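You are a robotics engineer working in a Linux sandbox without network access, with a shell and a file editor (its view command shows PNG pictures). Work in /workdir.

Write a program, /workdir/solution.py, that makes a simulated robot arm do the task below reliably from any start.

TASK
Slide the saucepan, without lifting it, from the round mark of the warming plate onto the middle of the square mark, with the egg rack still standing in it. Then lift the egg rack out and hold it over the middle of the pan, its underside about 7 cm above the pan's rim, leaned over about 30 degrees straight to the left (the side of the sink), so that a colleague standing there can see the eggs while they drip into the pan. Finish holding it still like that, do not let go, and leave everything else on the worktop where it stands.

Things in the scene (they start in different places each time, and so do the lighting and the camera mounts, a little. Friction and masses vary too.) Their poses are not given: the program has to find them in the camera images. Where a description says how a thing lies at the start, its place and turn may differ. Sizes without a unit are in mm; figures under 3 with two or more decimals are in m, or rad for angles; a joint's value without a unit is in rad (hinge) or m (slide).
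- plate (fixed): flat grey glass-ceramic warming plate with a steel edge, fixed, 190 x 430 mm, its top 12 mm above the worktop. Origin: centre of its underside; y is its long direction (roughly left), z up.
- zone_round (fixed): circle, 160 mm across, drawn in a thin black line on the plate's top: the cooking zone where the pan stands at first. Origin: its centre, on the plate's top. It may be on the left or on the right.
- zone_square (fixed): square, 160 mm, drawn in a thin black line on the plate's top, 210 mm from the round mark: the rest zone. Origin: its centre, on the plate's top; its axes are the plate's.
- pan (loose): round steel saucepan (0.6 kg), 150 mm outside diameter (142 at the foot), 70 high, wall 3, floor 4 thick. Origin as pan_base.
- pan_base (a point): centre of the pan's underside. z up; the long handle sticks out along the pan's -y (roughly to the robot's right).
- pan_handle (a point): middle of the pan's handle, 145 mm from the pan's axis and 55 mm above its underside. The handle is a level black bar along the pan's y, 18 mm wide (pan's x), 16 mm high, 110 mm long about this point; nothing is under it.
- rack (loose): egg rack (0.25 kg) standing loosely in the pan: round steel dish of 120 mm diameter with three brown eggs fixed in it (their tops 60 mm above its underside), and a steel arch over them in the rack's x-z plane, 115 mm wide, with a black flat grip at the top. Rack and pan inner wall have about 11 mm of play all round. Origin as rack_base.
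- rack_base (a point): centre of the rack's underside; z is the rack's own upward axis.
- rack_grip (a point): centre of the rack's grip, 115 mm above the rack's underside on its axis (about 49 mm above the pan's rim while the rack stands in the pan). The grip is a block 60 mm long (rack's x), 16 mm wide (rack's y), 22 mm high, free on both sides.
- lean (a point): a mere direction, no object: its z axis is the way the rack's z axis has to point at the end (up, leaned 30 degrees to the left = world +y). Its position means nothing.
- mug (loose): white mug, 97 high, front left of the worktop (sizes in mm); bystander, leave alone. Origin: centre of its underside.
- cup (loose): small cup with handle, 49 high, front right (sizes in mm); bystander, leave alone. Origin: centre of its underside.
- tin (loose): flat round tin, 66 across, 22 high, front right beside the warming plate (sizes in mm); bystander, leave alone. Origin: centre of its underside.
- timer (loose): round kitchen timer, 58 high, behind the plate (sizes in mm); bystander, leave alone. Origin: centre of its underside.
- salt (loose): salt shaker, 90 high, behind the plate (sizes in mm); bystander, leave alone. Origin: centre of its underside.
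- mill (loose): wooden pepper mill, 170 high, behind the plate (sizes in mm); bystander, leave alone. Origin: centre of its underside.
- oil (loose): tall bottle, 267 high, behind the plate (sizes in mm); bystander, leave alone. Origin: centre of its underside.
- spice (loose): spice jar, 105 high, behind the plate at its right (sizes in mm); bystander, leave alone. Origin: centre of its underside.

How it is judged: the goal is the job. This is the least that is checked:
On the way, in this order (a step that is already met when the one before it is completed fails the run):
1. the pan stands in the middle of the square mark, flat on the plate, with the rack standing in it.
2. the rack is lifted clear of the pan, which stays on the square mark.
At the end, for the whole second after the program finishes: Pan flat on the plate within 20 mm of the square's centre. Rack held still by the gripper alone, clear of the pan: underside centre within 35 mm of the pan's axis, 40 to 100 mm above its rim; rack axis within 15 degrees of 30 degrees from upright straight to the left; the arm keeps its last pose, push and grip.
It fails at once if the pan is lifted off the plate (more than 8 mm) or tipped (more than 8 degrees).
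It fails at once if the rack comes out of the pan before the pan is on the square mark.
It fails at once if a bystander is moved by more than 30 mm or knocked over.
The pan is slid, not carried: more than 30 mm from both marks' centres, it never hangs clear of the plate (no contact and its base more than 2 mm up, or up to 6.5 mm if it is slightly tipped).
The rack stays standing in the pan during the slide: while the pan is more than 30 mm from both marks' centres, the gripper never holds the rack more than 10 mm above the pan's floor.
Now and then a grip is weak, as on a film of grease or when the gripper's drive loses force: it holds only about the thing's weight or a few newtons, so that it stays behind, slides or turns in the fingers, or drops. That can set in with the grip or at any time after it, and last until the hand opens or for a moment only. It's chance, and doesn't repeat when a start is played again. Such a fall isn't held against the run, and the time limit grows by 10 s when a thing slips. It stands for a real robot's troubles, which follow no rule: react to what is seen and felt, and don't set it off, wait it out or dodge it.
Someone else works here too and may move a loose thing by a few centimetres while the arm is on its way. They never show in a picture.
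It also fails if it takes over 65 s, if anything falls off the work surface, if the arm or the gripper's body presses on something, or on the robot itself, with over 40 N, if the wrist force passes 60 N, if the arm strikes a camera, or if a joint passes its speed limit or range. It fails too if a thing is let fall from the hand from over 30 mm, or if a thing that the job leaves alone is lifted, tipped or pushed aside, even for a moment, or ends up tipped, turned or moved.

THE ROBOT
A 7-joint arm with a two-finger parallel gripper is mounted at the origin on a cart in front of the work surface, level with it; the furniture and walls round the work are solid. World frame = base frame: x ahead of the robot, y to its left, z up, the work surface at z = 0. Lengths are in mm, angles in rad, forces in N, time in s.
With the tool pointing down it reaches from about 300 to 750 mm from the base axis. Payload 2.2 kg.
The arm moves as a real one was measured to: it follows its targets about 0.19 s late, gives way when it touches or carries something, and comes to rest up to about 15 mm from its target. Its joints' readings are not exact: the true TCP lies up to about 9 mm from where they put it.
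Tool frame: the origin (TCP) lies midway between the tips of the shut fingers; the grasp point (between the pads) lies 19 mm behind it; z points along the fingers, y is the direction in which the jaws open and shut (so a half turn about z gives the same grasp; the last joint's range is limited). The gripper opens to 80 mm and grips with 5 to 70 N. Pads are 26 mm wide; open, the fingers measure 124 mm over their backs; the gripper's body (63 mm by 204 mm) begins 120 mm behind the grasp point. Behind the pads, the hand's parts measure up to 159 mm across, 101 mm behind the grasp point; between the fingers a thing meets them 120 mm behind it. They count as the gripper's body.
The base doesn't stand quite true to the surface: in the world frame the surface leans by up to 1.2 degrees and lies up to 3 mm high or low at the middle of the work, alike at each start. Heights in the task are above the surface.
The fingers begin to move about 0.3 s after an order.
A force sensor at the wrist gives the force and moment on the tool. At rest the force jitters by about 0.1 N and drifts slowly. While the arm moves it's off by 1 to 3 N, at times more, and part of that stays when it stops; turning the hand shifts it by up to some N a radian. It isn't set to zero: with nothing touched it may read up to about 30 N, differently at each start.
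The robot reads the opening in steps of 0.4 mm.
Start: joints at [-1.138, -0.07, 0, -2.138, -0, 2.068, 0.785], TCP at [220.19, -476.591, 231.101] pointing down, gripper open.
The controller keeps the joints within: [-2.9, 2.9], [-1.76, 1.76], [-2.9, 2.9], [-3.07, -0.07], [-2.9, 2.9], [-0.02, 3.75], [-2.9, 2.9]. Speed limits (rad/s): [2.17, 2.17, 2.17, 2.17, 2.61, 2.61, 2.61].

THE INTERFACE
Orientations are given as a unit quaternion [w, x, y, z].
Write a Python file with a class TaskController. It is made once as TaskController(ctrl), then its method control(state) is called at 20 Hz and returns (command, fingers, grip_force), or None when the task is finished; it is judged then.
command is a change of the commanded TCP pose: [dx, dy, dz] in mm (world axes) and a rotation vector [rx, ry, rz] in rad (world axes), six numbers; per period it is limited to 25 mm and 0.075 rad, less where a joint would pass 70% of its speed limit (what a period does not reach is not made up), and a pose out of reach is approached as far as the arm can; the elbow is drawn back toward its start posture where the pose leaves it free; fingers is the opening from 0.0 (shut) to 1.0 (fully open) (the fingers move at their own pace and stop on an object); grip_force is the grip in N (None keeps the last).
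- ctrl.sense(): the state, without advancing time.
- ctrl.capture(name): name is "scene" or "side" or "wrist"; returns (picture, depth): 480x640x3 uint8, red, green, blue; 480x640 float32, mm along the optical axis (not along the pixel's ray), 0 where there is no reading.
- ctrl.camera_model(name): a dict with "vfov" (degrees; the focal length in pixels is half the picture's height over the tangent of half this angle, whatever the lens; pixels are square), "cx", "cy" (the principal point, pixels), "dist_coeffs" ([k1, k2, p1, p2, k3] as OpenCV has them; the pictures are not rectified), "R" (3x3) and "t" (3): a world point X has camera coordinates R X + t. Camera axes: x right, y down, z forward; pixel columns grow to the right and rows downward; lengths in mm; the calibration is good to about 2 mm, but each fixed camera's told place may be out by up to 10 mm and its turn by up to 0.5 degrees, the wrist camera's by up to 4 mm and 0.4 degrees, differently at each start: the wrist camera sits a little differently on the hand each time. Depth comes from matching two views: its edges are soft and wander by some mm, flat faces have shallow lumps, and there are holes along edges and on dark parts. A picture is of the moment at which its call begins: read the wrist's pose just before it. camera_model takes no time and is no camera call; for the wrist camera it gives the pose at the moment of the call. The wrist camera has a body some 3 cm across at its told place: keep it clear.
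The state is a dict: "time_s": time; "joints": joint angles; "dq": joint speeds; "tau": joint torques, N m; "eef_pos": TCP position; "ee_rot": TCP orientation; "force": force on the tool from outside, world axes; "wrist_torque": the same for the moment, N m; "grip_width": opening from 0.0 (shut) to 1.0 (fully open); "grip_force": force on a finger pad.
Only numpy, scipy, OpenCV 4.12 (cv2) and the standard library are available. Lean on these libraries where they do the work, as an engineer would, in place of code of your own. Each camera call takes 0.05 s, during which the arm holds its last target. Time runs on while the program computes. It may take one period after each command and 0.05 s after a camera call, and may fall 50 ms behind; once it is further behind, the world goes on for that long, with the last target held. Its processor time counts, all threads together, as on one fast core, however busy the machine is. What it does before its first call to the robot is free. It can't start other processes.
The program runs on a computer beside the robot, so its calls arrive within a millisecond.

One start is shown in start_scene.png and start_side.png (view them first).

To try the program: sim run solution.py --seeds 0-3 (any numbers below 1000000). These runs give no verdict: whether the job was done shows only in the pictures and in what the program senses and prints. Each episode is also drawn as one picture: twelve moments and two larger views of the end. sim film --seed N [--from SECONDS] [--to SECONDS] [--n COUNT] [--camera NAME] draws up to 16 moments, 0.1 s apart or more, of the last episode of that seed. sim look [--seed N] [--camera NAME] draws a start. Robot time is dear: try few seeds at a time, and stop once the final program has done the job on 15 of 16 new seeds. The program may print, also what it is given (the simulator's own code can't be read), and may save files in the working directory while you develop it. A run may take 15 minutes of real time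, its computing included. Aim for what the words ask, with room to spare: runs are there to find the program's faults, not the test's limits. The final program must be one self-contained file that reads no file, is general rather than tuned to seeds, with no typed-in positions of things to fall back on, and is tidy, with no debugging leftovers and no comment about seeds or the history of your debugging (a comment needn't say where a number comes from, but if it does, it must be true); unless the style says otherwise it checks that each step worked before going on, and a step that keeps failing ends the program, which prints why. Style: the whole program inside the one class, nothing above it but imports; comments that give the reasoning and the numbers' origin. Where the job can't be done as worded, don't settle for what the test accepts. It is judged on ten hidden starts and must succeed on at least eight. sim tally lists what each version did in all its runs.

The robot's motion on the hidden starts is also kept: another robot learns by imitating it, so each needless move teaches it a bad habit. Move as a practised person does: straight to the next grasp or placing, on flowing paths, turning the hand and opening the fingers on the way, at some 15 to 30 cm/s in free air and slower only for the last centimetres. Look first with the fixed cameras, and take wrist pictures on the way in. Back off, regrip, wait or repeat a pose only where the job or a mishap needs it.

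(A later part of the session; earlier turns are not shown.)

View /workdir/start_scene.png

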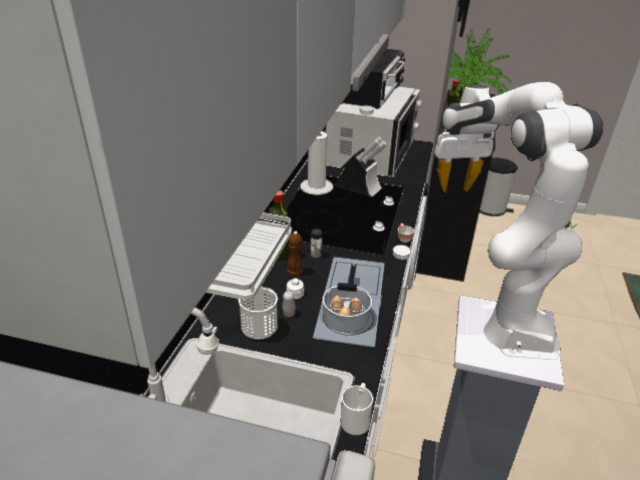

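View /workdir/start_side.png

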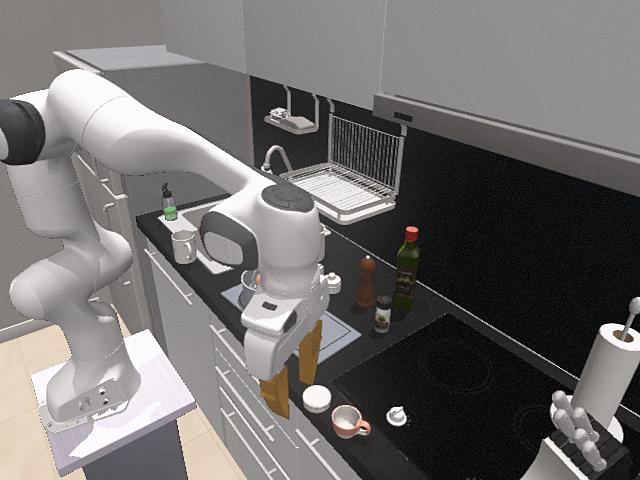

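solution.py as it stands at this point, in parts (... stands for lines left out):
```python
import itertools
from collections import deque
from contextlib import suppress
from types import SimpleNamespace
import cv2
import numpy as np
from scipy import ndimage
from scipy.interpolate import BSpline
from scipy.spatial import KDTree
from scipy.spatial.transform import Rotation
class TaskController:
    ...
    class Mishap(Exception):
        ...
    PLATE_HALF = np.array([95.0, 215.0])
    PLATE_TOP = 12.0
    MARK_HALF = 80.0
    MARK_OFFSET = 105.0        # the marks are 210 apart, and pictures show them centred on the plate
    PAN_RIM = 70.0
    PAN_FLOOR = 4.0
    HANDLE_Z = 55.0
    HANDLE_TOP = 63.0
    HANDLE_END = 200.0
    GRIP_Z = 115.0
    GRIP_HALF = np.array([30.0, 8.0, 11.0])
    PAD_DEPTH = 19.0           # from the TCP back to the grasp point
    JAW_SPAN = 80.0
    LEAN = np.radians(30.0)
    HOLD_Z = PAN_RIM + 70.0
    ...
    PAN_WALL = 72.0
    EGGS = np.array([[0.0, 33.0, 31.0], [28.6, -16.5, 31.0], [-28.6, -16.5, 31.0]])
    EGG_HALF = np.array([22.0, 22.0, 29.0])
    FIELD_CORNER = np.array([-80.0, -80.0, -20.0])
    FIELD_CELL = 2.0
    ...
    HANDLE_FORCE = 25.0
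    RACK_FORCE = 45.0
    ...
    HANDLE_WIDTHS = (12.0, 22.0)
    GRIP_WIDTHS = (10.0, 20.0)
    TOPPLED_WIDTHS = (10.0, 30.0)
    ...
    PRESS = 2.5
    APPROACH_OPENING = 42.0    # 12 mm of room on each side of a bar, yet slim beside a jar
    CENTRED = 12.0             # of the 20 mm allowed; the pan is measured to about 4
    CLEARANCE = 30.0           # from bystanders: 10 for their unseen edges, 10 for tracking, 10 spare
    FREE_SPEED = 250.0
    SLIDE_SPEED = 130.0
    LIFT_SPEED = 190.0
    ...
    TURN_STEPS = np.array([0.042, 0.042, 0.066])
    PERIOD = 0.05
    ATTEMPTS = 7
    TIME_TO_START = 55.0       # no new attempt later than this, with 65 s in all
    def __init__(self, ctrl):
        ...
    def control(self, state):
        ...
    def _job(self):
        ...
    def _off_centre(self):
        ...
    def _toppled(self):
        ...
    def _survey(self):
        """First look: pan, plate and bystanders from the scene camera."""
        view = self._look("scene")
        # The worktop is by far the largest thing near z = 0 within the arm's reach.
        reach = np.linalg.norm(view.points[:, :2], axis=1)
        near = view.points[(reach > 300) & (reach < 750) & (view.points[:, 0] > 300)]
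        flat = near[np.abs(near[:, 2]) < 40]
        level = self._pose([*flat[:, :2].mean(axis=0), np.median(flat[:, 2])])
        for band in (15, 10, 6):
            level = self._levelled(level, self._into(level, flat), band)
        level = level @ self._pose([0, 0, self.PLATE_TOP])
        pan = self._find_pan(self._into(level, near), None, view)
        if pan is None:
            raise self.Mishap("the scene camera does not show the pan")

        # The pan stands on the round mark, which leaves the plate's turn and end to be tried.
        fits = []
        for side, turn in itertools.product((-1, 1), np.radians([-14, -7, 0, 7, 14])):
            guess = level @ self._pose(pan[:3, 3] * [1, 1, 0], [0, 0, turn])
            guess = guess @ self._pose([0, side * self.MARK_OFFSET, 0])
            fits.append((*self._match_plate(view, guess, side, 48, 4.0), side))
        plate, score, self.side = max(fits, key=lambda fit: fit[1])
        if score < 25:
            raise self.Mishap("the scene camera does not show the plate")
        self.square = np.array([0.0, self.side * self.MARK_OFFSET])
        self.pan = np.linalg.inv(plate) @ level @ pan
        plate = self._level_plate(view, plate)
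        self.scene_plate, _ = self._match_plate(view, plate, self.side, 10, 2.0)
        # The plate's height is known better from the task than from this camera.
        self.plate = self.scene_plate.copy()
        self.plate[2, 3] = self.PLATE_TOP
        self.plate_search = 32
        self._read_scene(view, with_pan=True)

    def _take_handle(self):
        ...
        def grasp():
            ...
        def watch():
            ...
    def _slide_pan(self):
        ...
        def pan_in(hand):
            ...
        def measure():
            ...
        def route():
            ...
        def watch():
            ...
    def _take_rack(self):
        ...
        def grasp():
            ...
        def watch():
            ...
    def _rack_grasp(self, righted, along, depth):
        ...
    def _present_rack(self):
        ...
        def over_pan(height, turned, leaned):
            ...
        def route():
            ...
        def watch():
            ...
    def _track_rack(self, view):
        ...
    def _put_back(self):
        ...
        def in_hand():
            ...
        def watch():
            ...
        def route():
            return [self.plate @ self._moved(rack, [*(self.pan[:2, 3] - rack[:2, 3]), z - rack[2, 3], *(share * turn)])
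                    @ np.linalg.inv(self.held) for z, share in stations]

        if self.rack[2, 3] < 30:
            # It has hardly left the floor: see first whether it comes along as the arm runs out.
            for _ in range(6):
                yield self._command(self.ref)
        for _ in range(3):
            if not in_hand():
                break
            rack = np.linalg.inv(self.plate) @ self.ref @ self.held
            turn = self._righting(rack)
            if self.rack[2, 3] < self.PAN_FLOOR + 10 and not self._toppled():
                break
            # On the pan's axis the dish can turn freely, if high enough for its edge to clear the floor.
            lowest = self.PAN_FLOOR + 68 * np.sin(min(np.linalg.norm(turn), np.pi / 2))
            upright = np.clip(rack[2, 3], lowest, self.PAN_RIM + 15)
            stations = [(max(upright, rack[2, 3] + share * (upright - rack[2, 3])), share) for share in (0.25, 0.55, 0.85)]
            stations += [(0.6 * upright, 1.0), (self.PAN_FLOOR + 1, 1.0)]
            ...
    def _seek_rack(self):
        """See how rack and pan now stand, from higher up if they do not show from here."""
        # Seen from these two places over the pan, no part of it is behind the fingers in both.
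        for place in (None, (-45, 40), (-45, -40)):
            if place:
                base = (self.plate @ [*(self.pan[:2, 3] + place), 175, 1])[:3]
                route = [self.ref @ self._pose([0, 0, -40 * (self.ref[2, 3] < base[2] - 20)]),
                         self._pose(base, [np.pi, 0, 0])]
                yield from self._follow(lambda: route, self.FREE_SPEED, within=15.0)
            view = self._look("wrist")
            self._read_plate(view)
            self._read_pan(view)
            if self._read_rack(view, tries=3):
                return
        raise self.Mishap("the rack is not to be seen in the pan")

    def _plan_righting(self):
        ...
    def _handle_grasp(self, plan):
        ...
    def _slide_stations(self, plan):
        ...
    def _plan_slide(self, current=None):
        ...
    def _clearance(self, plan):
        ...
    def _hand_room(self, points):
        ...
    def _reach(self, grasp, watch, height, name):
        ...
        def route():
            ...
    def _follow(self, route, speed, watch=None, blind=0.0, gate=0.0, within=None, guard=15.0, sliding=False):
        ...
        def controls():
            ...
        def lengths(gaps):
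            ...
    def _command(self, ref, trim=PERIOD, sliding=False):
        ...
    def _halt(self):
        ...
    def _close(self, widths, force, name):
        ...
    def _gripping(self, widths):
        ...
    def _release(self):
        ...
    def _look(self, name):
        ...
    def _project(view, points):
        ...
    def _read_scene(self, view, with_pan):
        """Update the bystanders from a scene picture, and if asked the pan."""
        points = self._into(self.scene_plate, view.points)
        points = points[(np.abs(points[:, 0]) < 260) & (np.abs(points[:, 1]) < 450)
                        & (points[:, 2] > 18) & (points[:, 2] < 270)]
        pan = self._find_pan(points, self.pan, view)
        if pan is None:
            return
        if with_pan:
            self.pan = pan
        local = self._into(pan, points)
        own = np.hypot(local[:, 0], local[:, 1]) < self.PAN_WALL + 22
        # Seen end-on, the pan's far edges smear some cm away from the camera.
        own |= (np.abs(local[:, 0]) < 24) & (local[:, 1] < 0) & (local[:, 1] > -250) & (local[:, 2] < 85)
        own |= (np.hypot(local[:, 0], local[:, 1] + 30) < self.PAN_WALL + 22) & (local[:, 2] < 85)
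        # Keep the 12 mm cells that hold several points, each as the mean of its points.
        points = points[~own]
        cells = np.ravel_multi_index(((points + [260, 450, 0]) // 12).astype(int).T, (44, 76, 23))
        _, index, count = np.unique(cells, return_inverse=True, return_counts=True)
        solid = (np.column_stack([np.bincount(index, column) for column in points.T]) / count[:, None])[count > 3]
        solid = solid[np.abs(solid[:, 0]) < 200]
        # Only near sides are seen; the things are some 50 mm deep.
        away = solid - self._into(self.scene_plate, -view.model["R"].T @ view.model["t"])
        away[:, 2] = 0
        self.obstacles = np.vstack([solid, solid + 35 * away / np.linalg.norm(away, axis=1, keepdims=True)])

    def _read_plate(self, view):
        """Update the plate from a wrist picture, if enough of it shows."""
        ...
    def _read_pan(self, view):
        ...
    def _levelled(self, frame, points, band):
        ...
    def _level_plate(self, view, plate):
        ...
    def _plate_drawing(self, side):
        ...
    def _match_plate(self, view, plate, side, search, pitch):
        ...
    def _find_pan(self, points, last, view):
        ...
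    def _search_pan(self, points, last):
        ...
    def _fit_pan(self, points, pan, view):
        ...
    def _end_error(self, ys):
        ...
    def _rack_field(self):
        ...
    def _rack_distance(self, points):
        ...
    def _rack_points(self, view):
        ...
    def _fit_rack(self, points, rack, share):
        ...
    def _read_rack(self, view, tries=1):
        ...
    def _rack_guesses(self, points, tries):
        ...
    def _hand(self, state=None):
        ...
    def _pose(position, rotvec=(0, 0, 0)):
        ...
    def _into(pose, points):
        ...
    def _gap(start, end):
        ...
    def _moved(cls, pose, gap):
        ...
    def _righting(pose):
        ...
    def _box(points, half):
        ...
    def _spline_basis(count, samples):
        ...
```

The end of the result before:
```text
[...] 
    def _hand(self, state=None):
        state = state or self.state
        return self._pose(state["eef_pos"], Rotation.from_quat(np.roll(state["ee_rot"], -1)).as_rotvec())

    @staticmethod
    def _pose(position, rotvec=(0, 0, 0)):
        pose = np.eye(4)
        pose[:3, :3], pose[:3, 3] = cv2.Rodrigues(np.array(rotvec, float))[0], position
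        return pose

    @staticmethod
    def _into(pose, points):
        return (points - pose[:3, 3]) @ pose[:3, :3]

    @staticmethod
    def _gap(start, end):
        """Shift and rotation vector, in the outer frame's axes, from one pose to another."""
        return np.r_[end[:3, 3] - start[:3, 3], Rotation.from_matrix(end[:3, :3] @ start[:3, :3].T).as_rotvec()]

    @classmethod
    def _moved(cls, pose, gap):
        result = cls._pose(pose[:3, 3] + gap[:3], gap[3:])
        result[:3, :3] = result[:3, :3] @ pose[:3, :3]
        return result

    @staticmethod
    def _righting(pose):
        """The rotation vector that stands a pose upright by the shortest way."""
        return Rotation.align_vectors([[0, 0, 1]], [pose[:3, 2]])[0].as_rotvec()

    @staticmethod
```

```bash
cd /workdir && cat dev/ed.py && python3 - <<'EOF'
s=open('solution.py').read()
def rep(a,b):
    global s
    assert s.count(a)==1,(s.count(a),a)
    s=s.replace(a,b)
rep("""            stations = [(max(upright, rack[2, 3] + share * (upright - rack[2, 3])), share) for share in (0.25, 0.55, 0.85)]
""","""            drop = rack[2, 3] - upright
            stations = [(upright + max(0, (1 - share) * drop), share) for share in (0.25, 0.55, 0.85)]
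""")
rep("""        # Seen from these two places over the pan, no part of it is behind the fingers in both.
""","""        # The fingers hide a strip of the picture, so there are two places to look from.
""")
rep("""        # Only near sides are seen; the things are some 50 mm deep.
""","""        # Only near sides are seen, so each thing is given another 35 mm of depth behind them.
""")
rep("""        self._read_scene(view, with_pan=True)

""","""        if not self._read_scene(view, with_pan=True):
            raise self.Mishap("the scene camera does not show the pan on the plate")

""")
rep('''        """Update the bystanders from a scene picture, and if asked the pan."""
''','''        """Update the bystanders from a scene picture, and if asked the pan; tells whether that worked."""
''')
rep("""        pan = self._find_pan(points, self.pan, view)
        if pan is None:
            return
        if with_pan:""","""        pan = self._find_pan(points, self.pan, view)
        if pan is None:
            return False
        if with_pan:""")
rep("""axis=1, keepdims=True)])

    def _read_plate""","""axis=1, keepdims=True)])
        return True

    def _read_plate""")
open('solution.py','w').write(s)
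EOF
awk 'length>120{print FILENAME": "FNR}' solution.py; python3 -m pyflakes solution.py 2>&1 | head; sed -n 738,760p solution.py; tail -25 solution.py
for c in $(grep -oE '^    [A-Z_]+ =' solution.py | tr -d ' ='); do n=$(grep -c "\b$c\b" solution.py); [ $n -lt 2 ] && echo unused $c; done; grep -n -i -E 'seed|debug|TODO|open\(' solution.py
```

```bash
cd /workdir && sim tally | tail -40; cat dev/mk.sh; cat dev/fault.py
```

```text
s=open('solution.py').read()
def rep(a,b):
    global s
    assert s.count(a)==1,(s.count(a),a)
    s=s.replace(a,b)
def between(a,b,new):
    global s
    i=s.index(a); j=s.index(b,i); s=s[:i]+new+s[j:]
def save(): open('solution.py','w').write(s)
            for axis, sign in itertools.product((0, 1), (-1, 1)):
                length = half[1 - axis] - 8
                for along in np.linspace(-length, length, int(length / 6)):
                    normal = np.eye(2)[axis] * sign
                    rows.append([*(normal * half[axis] + np.eye(2)[1 - axis] * along + [0, centre]), *normal, line])
        for angle in np.linspace(0, 2 * np.pi, 36, endpoint=False):
            normal = np.array([np.cos(angle), np.sin(angle)])
            rows.append([*(normal * self.MARK_HALF - [0, side * self.MARK_OFFSET]), *normal, 1])
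        rows = np.array(rows)
        return rows[:, :2], rows[:, 2:4], rows[:, 4] > 0

    def _match_plate(self, view, plate, side, search, pitch):
        """Shift and turn `plate` onto its outline and marks; returns it and a count of matches."""
        points, normals, line = self.marks[side]
        offsets = np.arange(-search - 12, search + 12.5)
        across = points[:, None] + normals[:, None] * offsets[:, None]
        cols, rows, depth = self._project(view, across @ plate[:3, :2].T + plate[:3, 3])
        # On log brightness an edge is as strong in shadow as in the light.
        shade = np.log(cv2.remap(view.grey, cols, rows, cv2.INTER_LINEAR) + 12)
        measured = cv2.remap(view.depth, cols, rows, cv2.INTER_NEAREST, borderValue=1.0)
        hidden = (measured > 0) & (np.abs(measured - depth - 8) > 30)
        edge = -5 * ndimage.gaussian_filter1d(shade, 2.0, order=1)
        stroke = ndimage.grey_closing(shade, size=(1, 11)) - shade
        """Shift and rotation vector, in the outer frame's axes, from one pose to another."""
        return np.r_[end[:3, 3] - start[:3, 3], Rotation.from_matrix(end[:3, :3] @ start[:3, :3].T).as_rotvec()]

    @classmethod
    def _moved(cls, pose, gap):
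        result = cls._pose(pose[:3, 3] + gap[:3], gap[3:])
        result[:3, :3] = result[:3, :3] @ pose[:3, :3]
        return result

    @staticmethod
    def _righting(pose):
        """The rotation vector that stands a pose upright by the shortest way."""
        return Rotation.align_vectors([[0, 0, 1]], [pose[:3, 2]])[0].as_rotvec()

    @staticmethod
    def _box(points, half):
        """Signed distance to a box about the origin."""
        beyond = np.abs(points) - half
        return np.linalg.norm(np.maximum(beyond, 0), axis=-1) + np.minimum(beyond.max(axis=-1), 0)

    @staticmethod
    def _spline_basis(count, samples):
        """Weights of `count` control points along a quadratic spline from the first to the last."""
        knots = np.r_[0, 0, np.linspace(0, 1, count - 1), 1, 1]
        return BSpline.design_matrix(np.linspace(0, 1, samples), knots, 2).toarray()
```

```text
versions 1-6: 25 runs
version 7, dev/f_rack90.py: 1 runs, on seeds 32; peak wrist force 23 N, highest fall 1 mm, largest shift of a thing to be left alone 0 mm
version 8, dev/f_rack215.py: 2 runs, on seeds 33,35; peak wrist force 20 N, highest fall 31 mm, largest shift of a thing to be left alone 0 mm
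version 9, dev/f_move125.py: 1 runs, on seeds 36; peak wrist force 6 N, highest fall 0 mm, largest shift of a thing to be left alone 1 mm
version 10, dev/f_rack110.py: 1 runs, on seeds 32; peak wrist force 5 N, highest fall 6 mm, largest shift of a thing to be left alone 0 mm
version 11, dev/f_rack215.py: 3 runs, on seeds 33,35,37; peak wrist force 18 N, highest fall 31 mm, largest shift of a thing to be left alone 0 mm
version 12, dev/f_move125.py: 1 runs, on seeds 36; peak wrist force 6 N, highest fall 0 mm, largest shift of a thing to be left alone 1 mm
version 13, dev/f_move170.py: 1 runs, on seeds 31; peak wrist force 5 N, highest fall 0 mm, largest shift of a thing to be left alone 0 mm
version 14, dev/f_rack215.py: 3 runs, on seeds 37-39; peak wrist force 8 N, highest fall 86 mm, largest shift of a thing to be left alone 1 mm
version 15, dev/f_rack160.py: 1 runs, on seeds 40; peak wrist force 4 N, highest fall 45 mm, largest shift of a thing to be left alone 0 mm
version 16, dev/f_move100.py: 1 runs, on seeds 30; peak wrist force 4 N, highest fall 0 mm, largest shift of a thing to be left alone 0 mm
version 17, dev/logged.py: 12 runs, on seeds 100-111; peak wrist force 5 N, highest fall 0 mm, largest shift of a thing to be left alone 1 mm
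version 18, dev/logged.py: 6 runs, on seeds 7,15,34,105,109,111; peak wrist force 5 N, highest fall 0 mm, largest shift of a thing to be left alone 1 mm
The program as it stands hasn't run.
mk () 
{ 
    ( cat solution.py dev/tail.py;
    echo "MODE,ARG,WIDTH='$1',$2,$3";
    cat dev/fault.py ) > dev/f_$1$2.py
}

_Logged=TaskController
class TaskController(_Logged):
    slack=0; shift=np.array([25.,-22.,0])
    def hook(s,out):
        if s.slack==0:
            if MODE=='handle' and s.phase=='_slide_pan' and s._off_centre()<ARG: s.slack=1
            if MODE=='rack' and s.phase=='_present_rack' and s.ref[2,3]-s.plate[2,3]>ARG: s.slack=1
            if s.slack: print('slack at',s.state['time_s']); s.t0=s.state['time_s']
        if s.slack==1:
            if out[1]>0 or (MODE=='rack' and s.state['time_s']>s.t0+.45): s.slack=2
            else: return out[0],WIDTH/80,out[2]
        return out
    def control(s,st):
        if s.slack==1: st=dict(st,grip_force=s.force,grip_width=min(st['grip_width'],.2))
        return super().control(st)
    def _find_pan(s,p,last,view):
        r=super()._find_pan(p,last,view)
        if MODE=='move' and r is not None and last is not None and s.slack==0:
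            if s.state['eef_pos'][2]<ARG: s.slack=2; print('shift ends',s.state['time_s'])
            else: r=s._moved(r,[*s.shift,0,0,.1])
        return r
```

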